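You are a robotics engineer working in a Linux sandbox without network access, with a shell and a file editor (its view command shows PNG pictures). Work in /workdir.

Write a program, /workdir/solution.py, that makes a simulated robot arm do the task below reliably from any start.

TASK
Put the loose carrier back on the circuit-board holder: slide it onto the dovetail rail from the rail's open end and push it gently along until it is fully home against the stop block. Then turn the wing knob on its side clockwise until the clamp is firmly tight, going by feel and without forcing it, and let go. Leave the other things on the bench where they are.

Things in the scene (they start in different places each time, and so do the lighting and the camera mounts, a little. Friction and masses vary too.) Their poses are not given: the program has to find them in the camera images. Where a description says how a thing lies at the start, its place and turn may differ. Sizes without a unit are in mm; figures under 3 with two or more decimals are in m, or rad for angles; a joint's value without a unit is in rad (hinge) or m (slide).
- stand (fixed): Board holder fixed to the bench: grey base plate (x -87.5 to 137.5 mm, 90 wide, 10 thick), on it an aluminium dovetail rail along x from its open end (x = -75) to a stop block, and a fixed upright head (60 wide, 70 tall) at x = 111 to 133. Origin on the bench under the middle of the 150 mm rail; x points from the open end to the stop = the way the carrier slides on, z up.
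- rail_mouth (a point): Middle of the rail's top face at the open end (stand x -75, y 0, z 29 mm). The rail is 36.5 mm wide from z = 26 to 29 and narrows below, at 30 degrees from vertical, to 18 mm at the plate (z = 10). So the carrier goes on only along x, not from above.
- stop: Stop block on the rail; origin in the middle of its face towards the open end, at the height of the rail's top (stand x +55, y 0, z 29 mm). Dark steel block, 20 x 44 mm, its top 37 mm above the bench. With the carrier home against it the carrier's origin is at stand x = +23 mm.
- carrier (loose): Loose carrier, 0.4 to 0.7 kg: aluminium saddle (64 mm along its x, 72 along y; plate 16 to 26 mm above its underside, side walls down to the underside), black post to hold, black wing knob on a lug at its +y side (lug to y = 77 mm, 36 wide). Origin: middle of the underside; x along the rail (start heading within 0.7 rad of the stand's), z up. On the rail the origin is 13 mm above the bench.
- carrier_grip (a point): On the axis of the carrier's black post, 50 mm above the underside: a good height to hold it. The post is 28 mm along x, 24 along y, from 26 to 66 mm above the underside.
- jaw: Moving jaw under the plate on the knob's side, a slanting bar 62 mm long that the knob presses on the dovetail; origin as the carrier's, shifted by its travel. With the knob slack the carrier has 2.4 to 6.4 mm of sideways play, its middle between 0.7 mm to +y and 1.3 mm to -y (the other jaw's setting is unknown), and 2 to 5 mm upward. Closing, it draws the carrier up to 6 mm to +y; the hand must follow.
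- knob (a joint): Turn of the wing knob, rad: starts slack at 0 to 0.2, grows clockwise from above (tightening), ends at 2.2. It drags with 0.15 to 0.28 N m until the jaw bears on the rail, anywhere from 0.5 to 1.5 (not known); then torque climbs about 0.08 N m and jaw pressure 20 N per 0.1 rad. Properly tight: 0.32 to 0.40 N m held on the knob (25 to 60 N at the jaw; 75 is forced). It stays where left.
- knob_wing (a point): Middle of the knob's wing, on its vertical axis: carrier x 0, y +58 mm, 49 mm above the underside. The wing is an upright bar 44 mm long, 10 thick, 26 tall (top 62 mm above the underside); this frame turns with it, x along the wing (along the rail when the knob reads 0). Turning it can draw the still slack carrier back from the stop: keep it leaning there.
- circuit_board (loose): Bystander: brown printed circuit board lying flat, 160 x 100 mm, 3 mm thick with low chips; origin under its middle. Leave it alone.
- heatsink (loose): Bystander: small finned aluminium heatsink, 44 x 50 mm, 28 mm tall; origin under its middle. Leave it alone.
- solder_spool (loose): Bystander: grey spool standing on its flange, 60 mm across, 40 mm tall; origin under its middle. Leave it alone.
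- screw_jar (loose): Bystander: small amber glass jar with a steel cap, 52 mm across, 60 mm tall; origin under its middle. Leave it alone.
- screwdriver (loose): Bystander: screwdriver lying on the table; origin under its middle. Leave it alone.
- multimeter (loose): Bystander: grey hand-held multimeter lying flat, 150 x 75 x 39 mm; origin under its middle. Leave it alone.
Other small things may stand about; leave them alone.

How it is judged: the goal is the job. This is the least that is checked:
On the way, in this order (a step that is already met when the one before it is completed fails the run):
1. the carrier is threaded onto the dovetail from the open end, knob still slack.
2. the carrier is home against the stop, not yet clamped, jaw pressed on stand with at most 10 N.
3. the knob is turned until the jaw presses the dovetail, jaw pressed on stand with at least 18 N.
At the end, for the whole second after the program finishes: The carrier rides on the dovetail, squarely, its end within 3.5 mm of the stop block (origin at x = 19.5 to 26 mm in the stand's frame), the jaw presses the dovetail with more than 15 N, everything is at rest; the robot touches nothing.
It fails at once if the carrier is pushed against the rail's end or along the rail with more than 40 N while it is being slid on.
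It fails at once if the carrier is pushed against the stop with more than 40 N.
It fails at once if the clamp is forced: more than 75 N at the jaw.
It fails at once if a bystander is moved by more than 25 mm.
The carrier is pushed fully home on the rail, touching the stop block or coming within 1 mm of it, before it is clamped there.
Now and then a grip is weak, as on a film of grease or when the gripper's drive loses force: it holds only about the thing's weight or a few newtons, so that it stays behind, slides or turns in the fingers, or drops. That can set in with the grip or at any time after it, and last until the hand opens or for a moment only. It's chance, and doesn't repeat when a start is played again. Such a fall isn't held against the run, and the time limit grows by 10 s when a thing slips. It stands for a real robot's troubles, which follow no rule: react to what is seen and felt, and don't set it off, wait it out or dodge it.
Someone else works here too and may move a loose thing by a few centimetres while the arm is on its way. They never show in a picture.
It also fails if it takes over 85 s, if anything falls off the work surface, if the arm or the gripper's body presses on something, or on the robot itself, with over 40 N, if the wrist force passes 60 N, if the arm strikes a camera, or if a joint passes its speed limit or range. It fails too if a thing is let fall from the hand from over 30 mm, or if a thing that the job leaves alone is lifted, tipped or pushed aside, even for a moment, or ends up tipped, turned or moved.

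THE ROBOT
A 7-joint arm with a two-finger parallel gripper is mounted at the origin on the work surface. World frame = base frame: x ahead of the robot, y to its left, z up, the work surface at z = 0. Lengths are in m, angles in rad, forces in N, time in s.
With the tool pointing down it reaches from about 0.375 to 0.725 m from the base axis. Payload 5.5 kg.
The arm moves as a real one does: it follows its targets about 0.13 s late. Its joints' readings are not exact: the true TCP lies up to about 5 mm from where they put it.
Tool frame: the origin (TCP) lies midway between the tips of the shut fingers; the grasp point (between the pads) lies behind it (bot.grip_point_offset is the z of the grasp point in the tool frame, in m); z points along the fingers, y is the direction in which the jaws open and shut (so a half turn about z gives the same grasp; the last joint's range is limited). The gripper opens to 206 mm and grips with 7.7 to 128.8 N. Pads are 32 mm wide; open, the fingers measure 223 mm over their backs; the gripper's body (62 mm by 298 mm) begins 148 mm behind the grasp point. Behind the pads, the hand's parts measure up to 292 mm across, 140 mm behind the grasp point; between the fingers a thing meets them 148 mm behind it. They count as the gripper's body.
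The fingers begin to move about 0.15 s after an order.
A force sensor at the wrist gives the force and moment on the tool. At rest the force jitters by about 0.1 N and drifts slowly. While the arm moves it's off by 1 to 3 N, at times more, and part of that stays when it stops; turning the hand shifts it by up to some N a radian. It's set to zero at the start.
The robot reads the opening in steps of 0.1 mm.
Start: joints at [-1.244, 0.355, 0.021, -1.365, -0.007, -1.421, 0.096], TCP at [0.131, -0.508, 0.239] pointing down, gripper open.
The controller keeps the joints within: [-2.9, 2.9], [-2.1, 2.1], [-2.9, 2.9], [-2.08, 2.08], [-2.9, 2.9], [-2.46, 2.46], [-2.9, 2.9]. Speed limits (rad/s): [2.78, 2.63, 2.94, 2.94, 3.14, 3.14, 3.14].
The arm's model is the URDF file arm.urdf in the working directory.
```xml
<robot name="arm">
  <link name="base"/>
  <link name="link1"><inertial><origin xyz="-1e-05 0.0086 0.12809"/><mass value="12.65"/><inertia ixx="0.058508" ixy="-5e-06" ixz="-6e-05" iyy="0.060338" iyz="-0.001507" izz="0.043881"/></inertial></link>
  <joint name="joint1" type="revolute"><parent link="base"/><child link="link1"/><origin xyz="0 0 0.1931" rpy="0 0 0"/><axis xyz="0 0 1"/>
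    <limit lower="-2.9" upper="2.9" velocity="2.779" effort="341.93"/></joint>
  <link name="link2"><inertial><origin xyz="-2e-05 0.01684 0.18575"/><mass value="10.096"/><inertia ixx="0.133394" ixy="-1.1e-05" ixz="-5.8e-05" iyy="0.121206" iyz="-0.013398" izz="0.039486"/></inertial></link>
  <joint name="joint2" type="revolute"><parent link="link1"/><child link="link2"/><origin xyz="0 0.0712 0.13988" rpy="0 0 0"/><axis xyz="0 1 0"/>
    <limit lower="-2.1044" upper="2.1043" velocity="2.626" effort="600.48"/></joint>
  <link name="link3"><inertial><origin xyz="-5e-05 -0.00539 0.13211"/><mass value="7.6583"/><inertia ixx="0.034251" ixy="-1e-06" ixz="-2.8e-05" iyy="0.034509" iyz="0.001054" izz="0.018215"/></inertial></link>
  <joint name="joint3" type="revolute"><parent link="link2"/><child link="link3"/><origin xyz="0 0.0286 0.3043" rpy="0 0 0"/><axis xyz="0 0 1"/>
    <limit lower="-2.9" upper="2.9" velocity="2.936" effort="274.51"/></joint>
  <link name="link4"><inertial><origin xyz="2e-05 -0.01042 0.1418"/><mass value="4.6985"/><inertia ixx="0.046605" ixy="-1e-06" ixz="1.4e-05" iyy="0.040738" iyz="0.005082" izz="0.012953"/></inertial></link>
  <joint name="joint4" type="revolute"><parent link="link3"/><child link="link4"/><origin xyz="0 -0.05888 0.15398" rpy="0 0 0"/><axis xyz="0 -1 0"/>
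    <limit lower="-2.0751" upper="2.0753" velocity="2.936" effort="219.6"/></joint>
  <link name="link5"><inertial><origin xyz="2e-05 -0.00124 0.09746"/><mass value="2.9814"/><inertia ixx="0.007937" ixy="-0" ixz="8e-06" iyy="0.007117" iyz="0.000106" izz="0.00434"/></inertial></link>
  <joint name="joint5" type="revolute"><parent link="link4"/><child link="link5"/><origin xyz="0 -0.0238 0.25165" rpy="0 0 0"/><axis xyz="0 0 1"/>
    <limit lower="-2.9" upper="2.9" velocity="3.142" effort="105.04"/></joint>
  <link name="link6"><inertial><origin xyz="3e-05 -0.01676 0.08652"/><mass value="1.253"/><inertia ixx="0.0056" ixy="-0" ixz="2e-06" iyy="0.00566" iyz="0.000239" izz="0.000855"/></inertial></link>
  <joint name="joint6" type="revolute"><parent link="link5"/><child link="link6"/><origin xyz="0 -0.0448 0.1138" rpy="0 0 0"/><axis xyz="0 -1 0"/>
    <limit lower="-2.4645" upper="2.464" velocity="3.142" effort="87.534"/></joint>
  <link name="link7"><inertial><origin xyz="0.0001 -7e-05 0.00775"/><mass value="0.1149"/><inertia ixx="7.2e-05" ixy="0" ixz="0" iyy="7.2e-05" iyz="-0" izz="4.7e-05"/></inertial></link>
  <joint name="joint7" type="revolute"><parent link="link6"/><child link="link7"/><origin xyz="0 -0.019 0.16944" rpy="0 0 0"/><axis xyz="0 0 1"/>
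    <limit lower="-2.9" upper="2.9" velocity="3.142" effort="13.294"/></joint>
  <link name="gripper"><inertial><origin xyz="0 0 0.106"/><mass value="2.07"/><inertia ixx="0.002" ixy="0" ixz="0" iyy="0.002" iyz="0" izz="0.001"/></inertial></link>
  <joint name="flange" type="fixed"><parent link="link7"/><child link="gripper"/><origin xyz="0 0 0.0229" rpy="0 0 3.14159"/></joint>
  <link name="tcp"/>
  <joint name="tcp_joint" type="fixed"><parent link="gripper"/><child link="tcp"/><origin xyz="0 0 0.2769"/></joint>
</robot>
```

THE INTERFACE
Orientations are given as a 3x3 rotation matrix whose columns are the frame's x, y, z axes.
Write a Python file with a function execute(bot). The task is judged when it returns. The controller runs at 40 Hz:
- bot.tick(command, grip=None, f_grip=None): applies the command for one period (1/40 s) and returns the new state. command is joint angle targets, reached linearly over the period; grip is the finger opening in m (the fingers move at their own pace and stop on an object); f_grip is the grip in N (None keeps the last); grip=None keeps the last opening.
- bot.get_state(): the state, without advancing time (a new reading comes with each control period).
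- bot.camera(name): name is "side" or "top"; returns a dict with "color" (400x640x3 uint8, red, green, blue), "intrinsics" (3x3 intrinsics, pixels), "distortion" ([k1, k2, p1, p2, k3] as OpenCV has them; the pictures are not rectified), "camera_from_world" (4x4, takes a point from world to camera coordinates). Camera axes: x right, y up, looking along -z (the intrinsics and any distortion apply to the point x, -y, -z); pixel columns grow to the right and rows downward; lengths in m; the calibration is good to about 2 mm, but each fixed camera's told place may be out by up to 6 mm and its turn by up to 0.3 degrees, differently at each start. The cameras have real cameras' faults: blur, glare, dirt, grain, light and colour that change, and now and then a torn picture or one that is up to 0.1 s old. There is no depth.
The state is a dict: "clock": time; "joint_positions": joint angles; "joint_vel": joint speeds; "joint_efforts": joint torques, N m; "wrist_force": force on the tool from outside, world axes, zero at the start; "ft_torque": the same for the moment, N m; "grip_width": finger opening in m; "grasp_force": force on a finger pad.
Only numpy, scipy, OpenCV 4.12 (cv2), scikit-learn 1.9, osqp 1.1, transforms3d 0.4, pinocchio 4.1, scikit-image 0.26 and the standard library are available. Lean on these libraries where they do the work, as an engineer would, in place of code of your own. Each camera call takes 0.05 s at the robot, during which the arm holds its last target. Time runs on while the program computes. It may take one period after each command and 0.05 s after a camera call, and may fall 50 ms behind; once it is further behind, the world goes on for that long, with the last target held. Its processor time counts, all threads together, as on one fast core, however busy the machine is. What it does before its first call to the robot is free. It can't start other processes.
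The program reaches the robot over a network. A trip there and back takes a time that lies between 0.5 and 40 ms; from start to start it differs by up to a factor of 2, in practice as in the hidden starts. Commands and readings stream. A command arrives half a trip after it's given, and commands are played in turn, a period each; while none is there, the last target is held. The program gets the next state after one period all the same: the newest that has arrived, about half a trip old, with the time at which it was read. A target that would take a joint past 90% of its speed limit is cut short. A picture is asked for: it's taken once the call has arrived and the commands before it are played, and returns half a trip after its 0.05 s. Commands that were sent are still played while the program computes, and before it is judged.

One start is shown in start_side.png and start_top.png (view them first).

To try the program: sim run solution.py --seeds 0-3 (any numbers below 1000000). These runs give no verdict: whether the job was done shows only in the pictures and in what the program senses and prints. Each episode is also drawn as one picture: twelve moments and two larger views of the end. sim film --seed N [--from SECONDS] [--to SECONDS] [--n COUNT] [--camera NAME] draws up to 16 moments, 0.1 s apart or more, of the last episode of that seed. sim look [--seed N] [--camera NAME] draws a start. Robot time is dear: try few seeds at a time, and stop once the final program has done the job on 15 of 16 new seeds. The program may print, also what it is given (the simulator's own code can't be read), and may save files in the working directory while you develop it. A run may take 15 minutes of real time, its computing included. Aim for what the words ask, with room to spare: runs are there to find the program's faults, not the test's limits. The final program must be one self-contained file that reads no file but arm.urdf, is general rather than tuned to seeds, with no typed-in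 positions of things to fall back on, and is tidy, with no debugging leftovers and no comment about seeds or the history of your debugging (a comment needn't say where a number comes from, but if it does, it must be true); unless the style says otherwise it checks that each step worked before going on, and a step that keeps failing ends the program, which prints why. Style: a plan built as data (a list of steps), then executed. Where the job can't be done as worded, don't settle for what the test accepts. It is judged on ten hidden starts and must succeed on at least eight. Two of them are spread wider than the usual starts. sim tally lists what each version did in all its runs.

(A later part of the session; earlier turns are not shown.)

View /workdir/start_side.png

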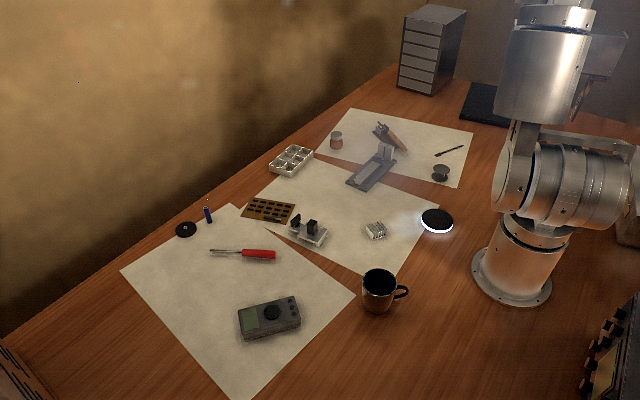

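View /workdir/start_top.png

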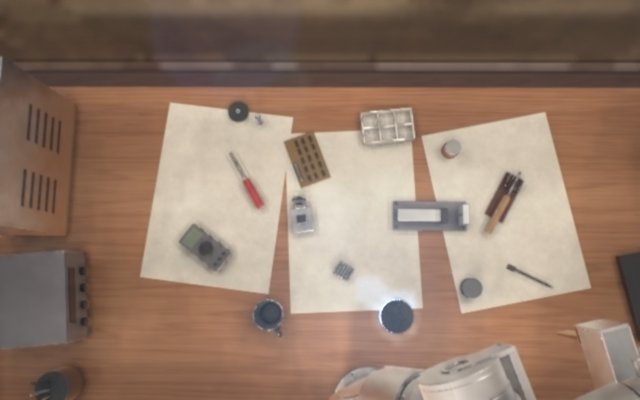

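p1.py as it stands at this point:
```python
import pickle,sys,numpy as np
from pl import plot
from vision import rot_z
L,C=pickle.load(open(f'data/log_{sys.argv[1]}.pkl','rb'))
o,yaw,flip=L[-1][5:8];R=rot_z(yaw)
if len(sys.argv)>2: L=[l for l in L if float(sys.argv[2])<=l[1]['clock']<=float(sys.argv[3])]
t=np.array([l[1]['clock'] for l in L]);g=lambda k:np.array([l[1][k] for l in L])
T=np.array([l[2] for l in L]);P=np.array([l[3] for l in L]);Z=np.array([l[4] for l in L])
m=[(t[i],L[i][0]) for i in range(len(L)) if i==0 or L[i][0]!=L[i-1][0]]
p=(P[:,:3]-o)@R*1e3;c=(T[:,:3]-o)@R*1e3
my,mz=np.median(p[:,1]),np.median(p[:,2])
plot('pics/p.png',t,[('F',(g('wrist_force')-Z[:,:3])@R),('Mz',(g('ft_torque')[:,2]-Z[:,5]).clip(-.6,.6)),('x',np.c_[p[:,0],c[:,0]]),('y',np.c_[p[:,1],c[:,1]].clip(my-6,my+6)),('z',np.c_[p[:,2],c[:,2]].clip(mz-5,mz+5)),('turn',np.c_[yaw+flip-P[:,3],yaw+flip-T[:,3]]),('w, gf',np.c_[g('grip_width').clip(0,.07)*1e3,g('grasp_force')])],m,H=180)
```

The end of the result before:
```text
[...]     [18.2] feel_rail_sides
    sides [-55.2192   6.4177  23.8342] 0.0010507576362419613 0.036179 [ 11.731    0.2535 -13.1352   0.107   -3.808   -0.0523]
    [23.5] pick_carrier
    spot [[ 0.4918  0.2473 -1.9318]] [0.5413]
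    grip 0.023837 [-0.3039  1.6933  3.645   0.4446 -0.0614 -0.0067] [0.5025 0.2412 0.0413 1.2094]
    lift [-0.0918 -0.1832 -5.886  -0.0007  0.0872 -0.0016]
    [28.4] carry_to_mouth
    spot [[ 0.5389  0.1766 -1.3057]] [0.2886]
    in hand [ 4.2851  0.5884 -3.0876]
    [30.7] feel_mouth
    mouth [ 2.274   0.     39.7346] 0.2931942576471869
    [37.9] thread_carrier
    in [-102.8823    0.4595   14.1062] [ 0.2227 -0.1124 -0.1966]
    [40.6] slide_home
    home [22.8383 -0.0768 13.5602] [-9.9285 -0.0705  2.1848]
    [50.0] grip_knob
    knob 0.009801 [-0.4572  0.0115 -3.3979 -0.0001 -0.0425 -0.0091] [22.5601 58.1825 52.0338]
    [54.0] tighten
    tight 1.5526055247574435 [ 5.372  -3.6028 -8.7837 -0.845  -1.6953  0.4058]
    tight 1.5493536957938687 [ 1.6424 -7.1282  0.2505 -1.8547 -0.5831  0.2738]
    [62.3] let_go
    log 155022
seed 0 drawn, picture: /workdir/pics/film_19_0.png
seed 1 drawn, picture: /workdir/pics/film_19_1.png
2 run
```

```bash
cd /workdir; python3 p1.py 130522 51 64; cp pics/p.png pics/pa.png; python3 p1.py 155022 51 64; cp pics/p.png pics/pb.png;  python3 p1.py 130522 30 52; cp pics/p.png pics/pc.png; python3 p1.py 130522 3 23
```

View /workdir/pics/pa.png

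View /workdir/pics/pb.png

View /workdir/pics/pc.png

View /workdir/pics/p.png

View /workdir/pics/film_19_0.png

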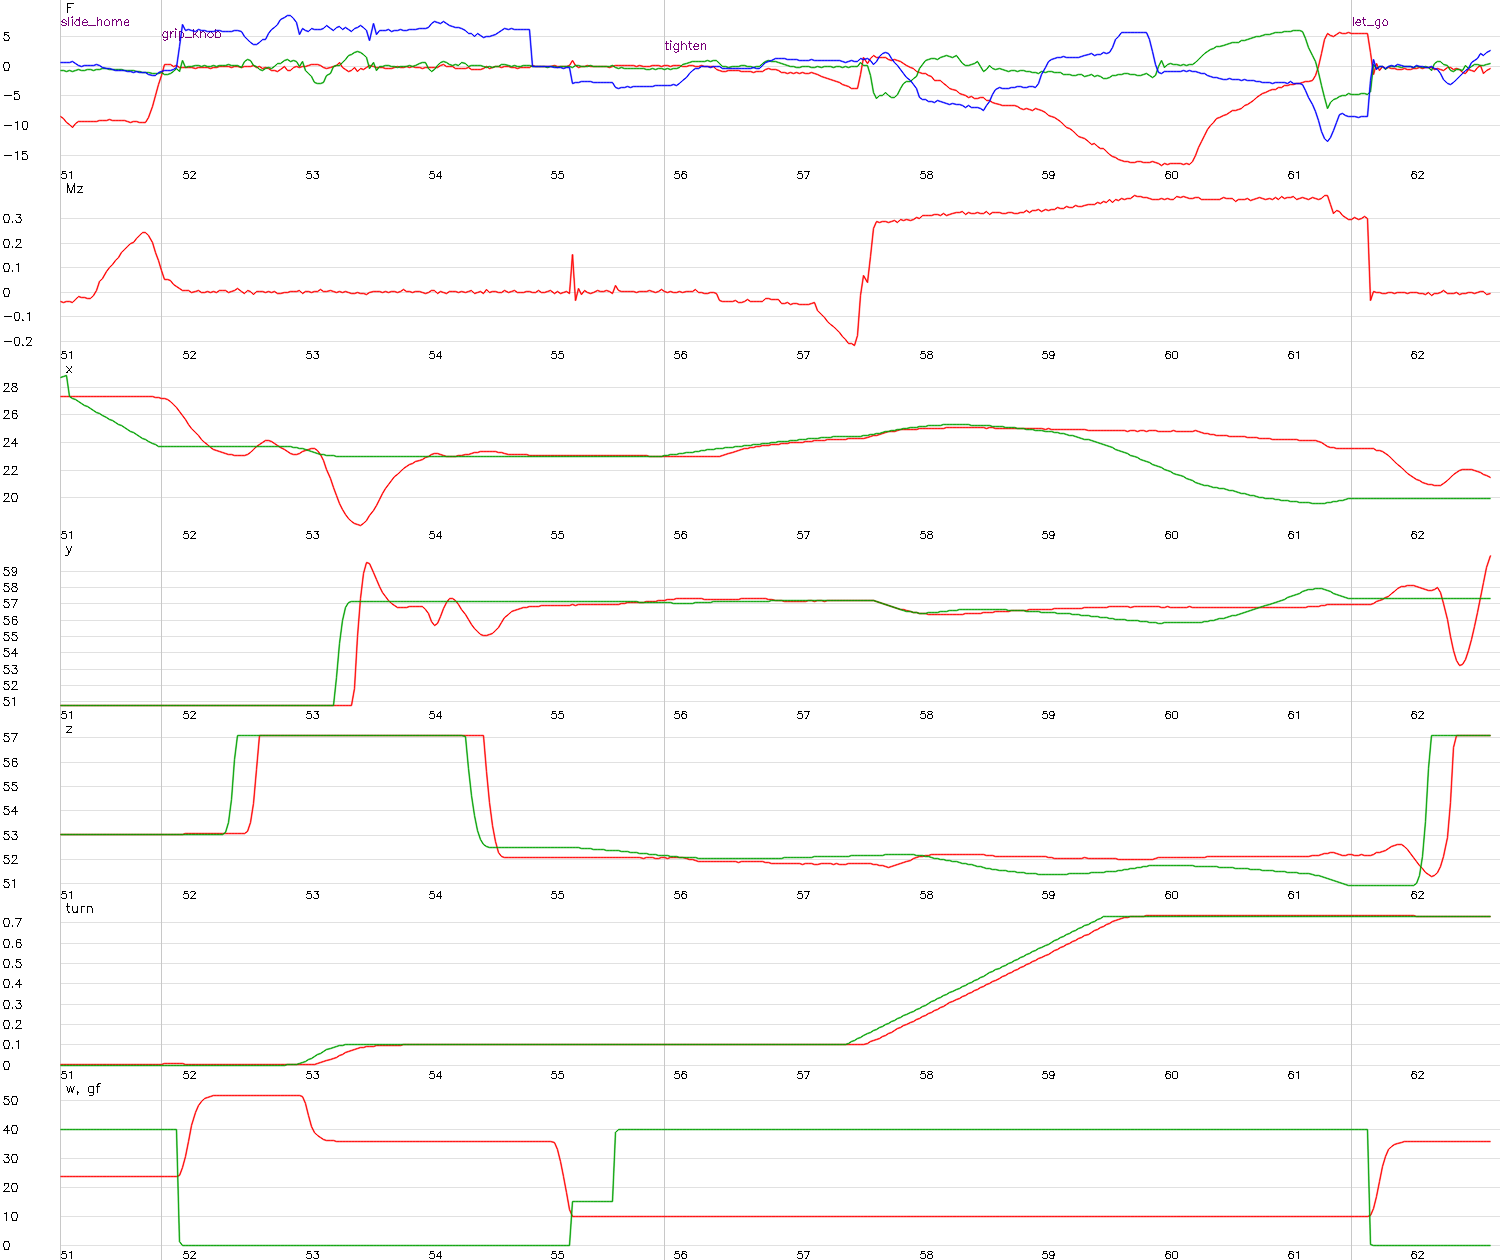

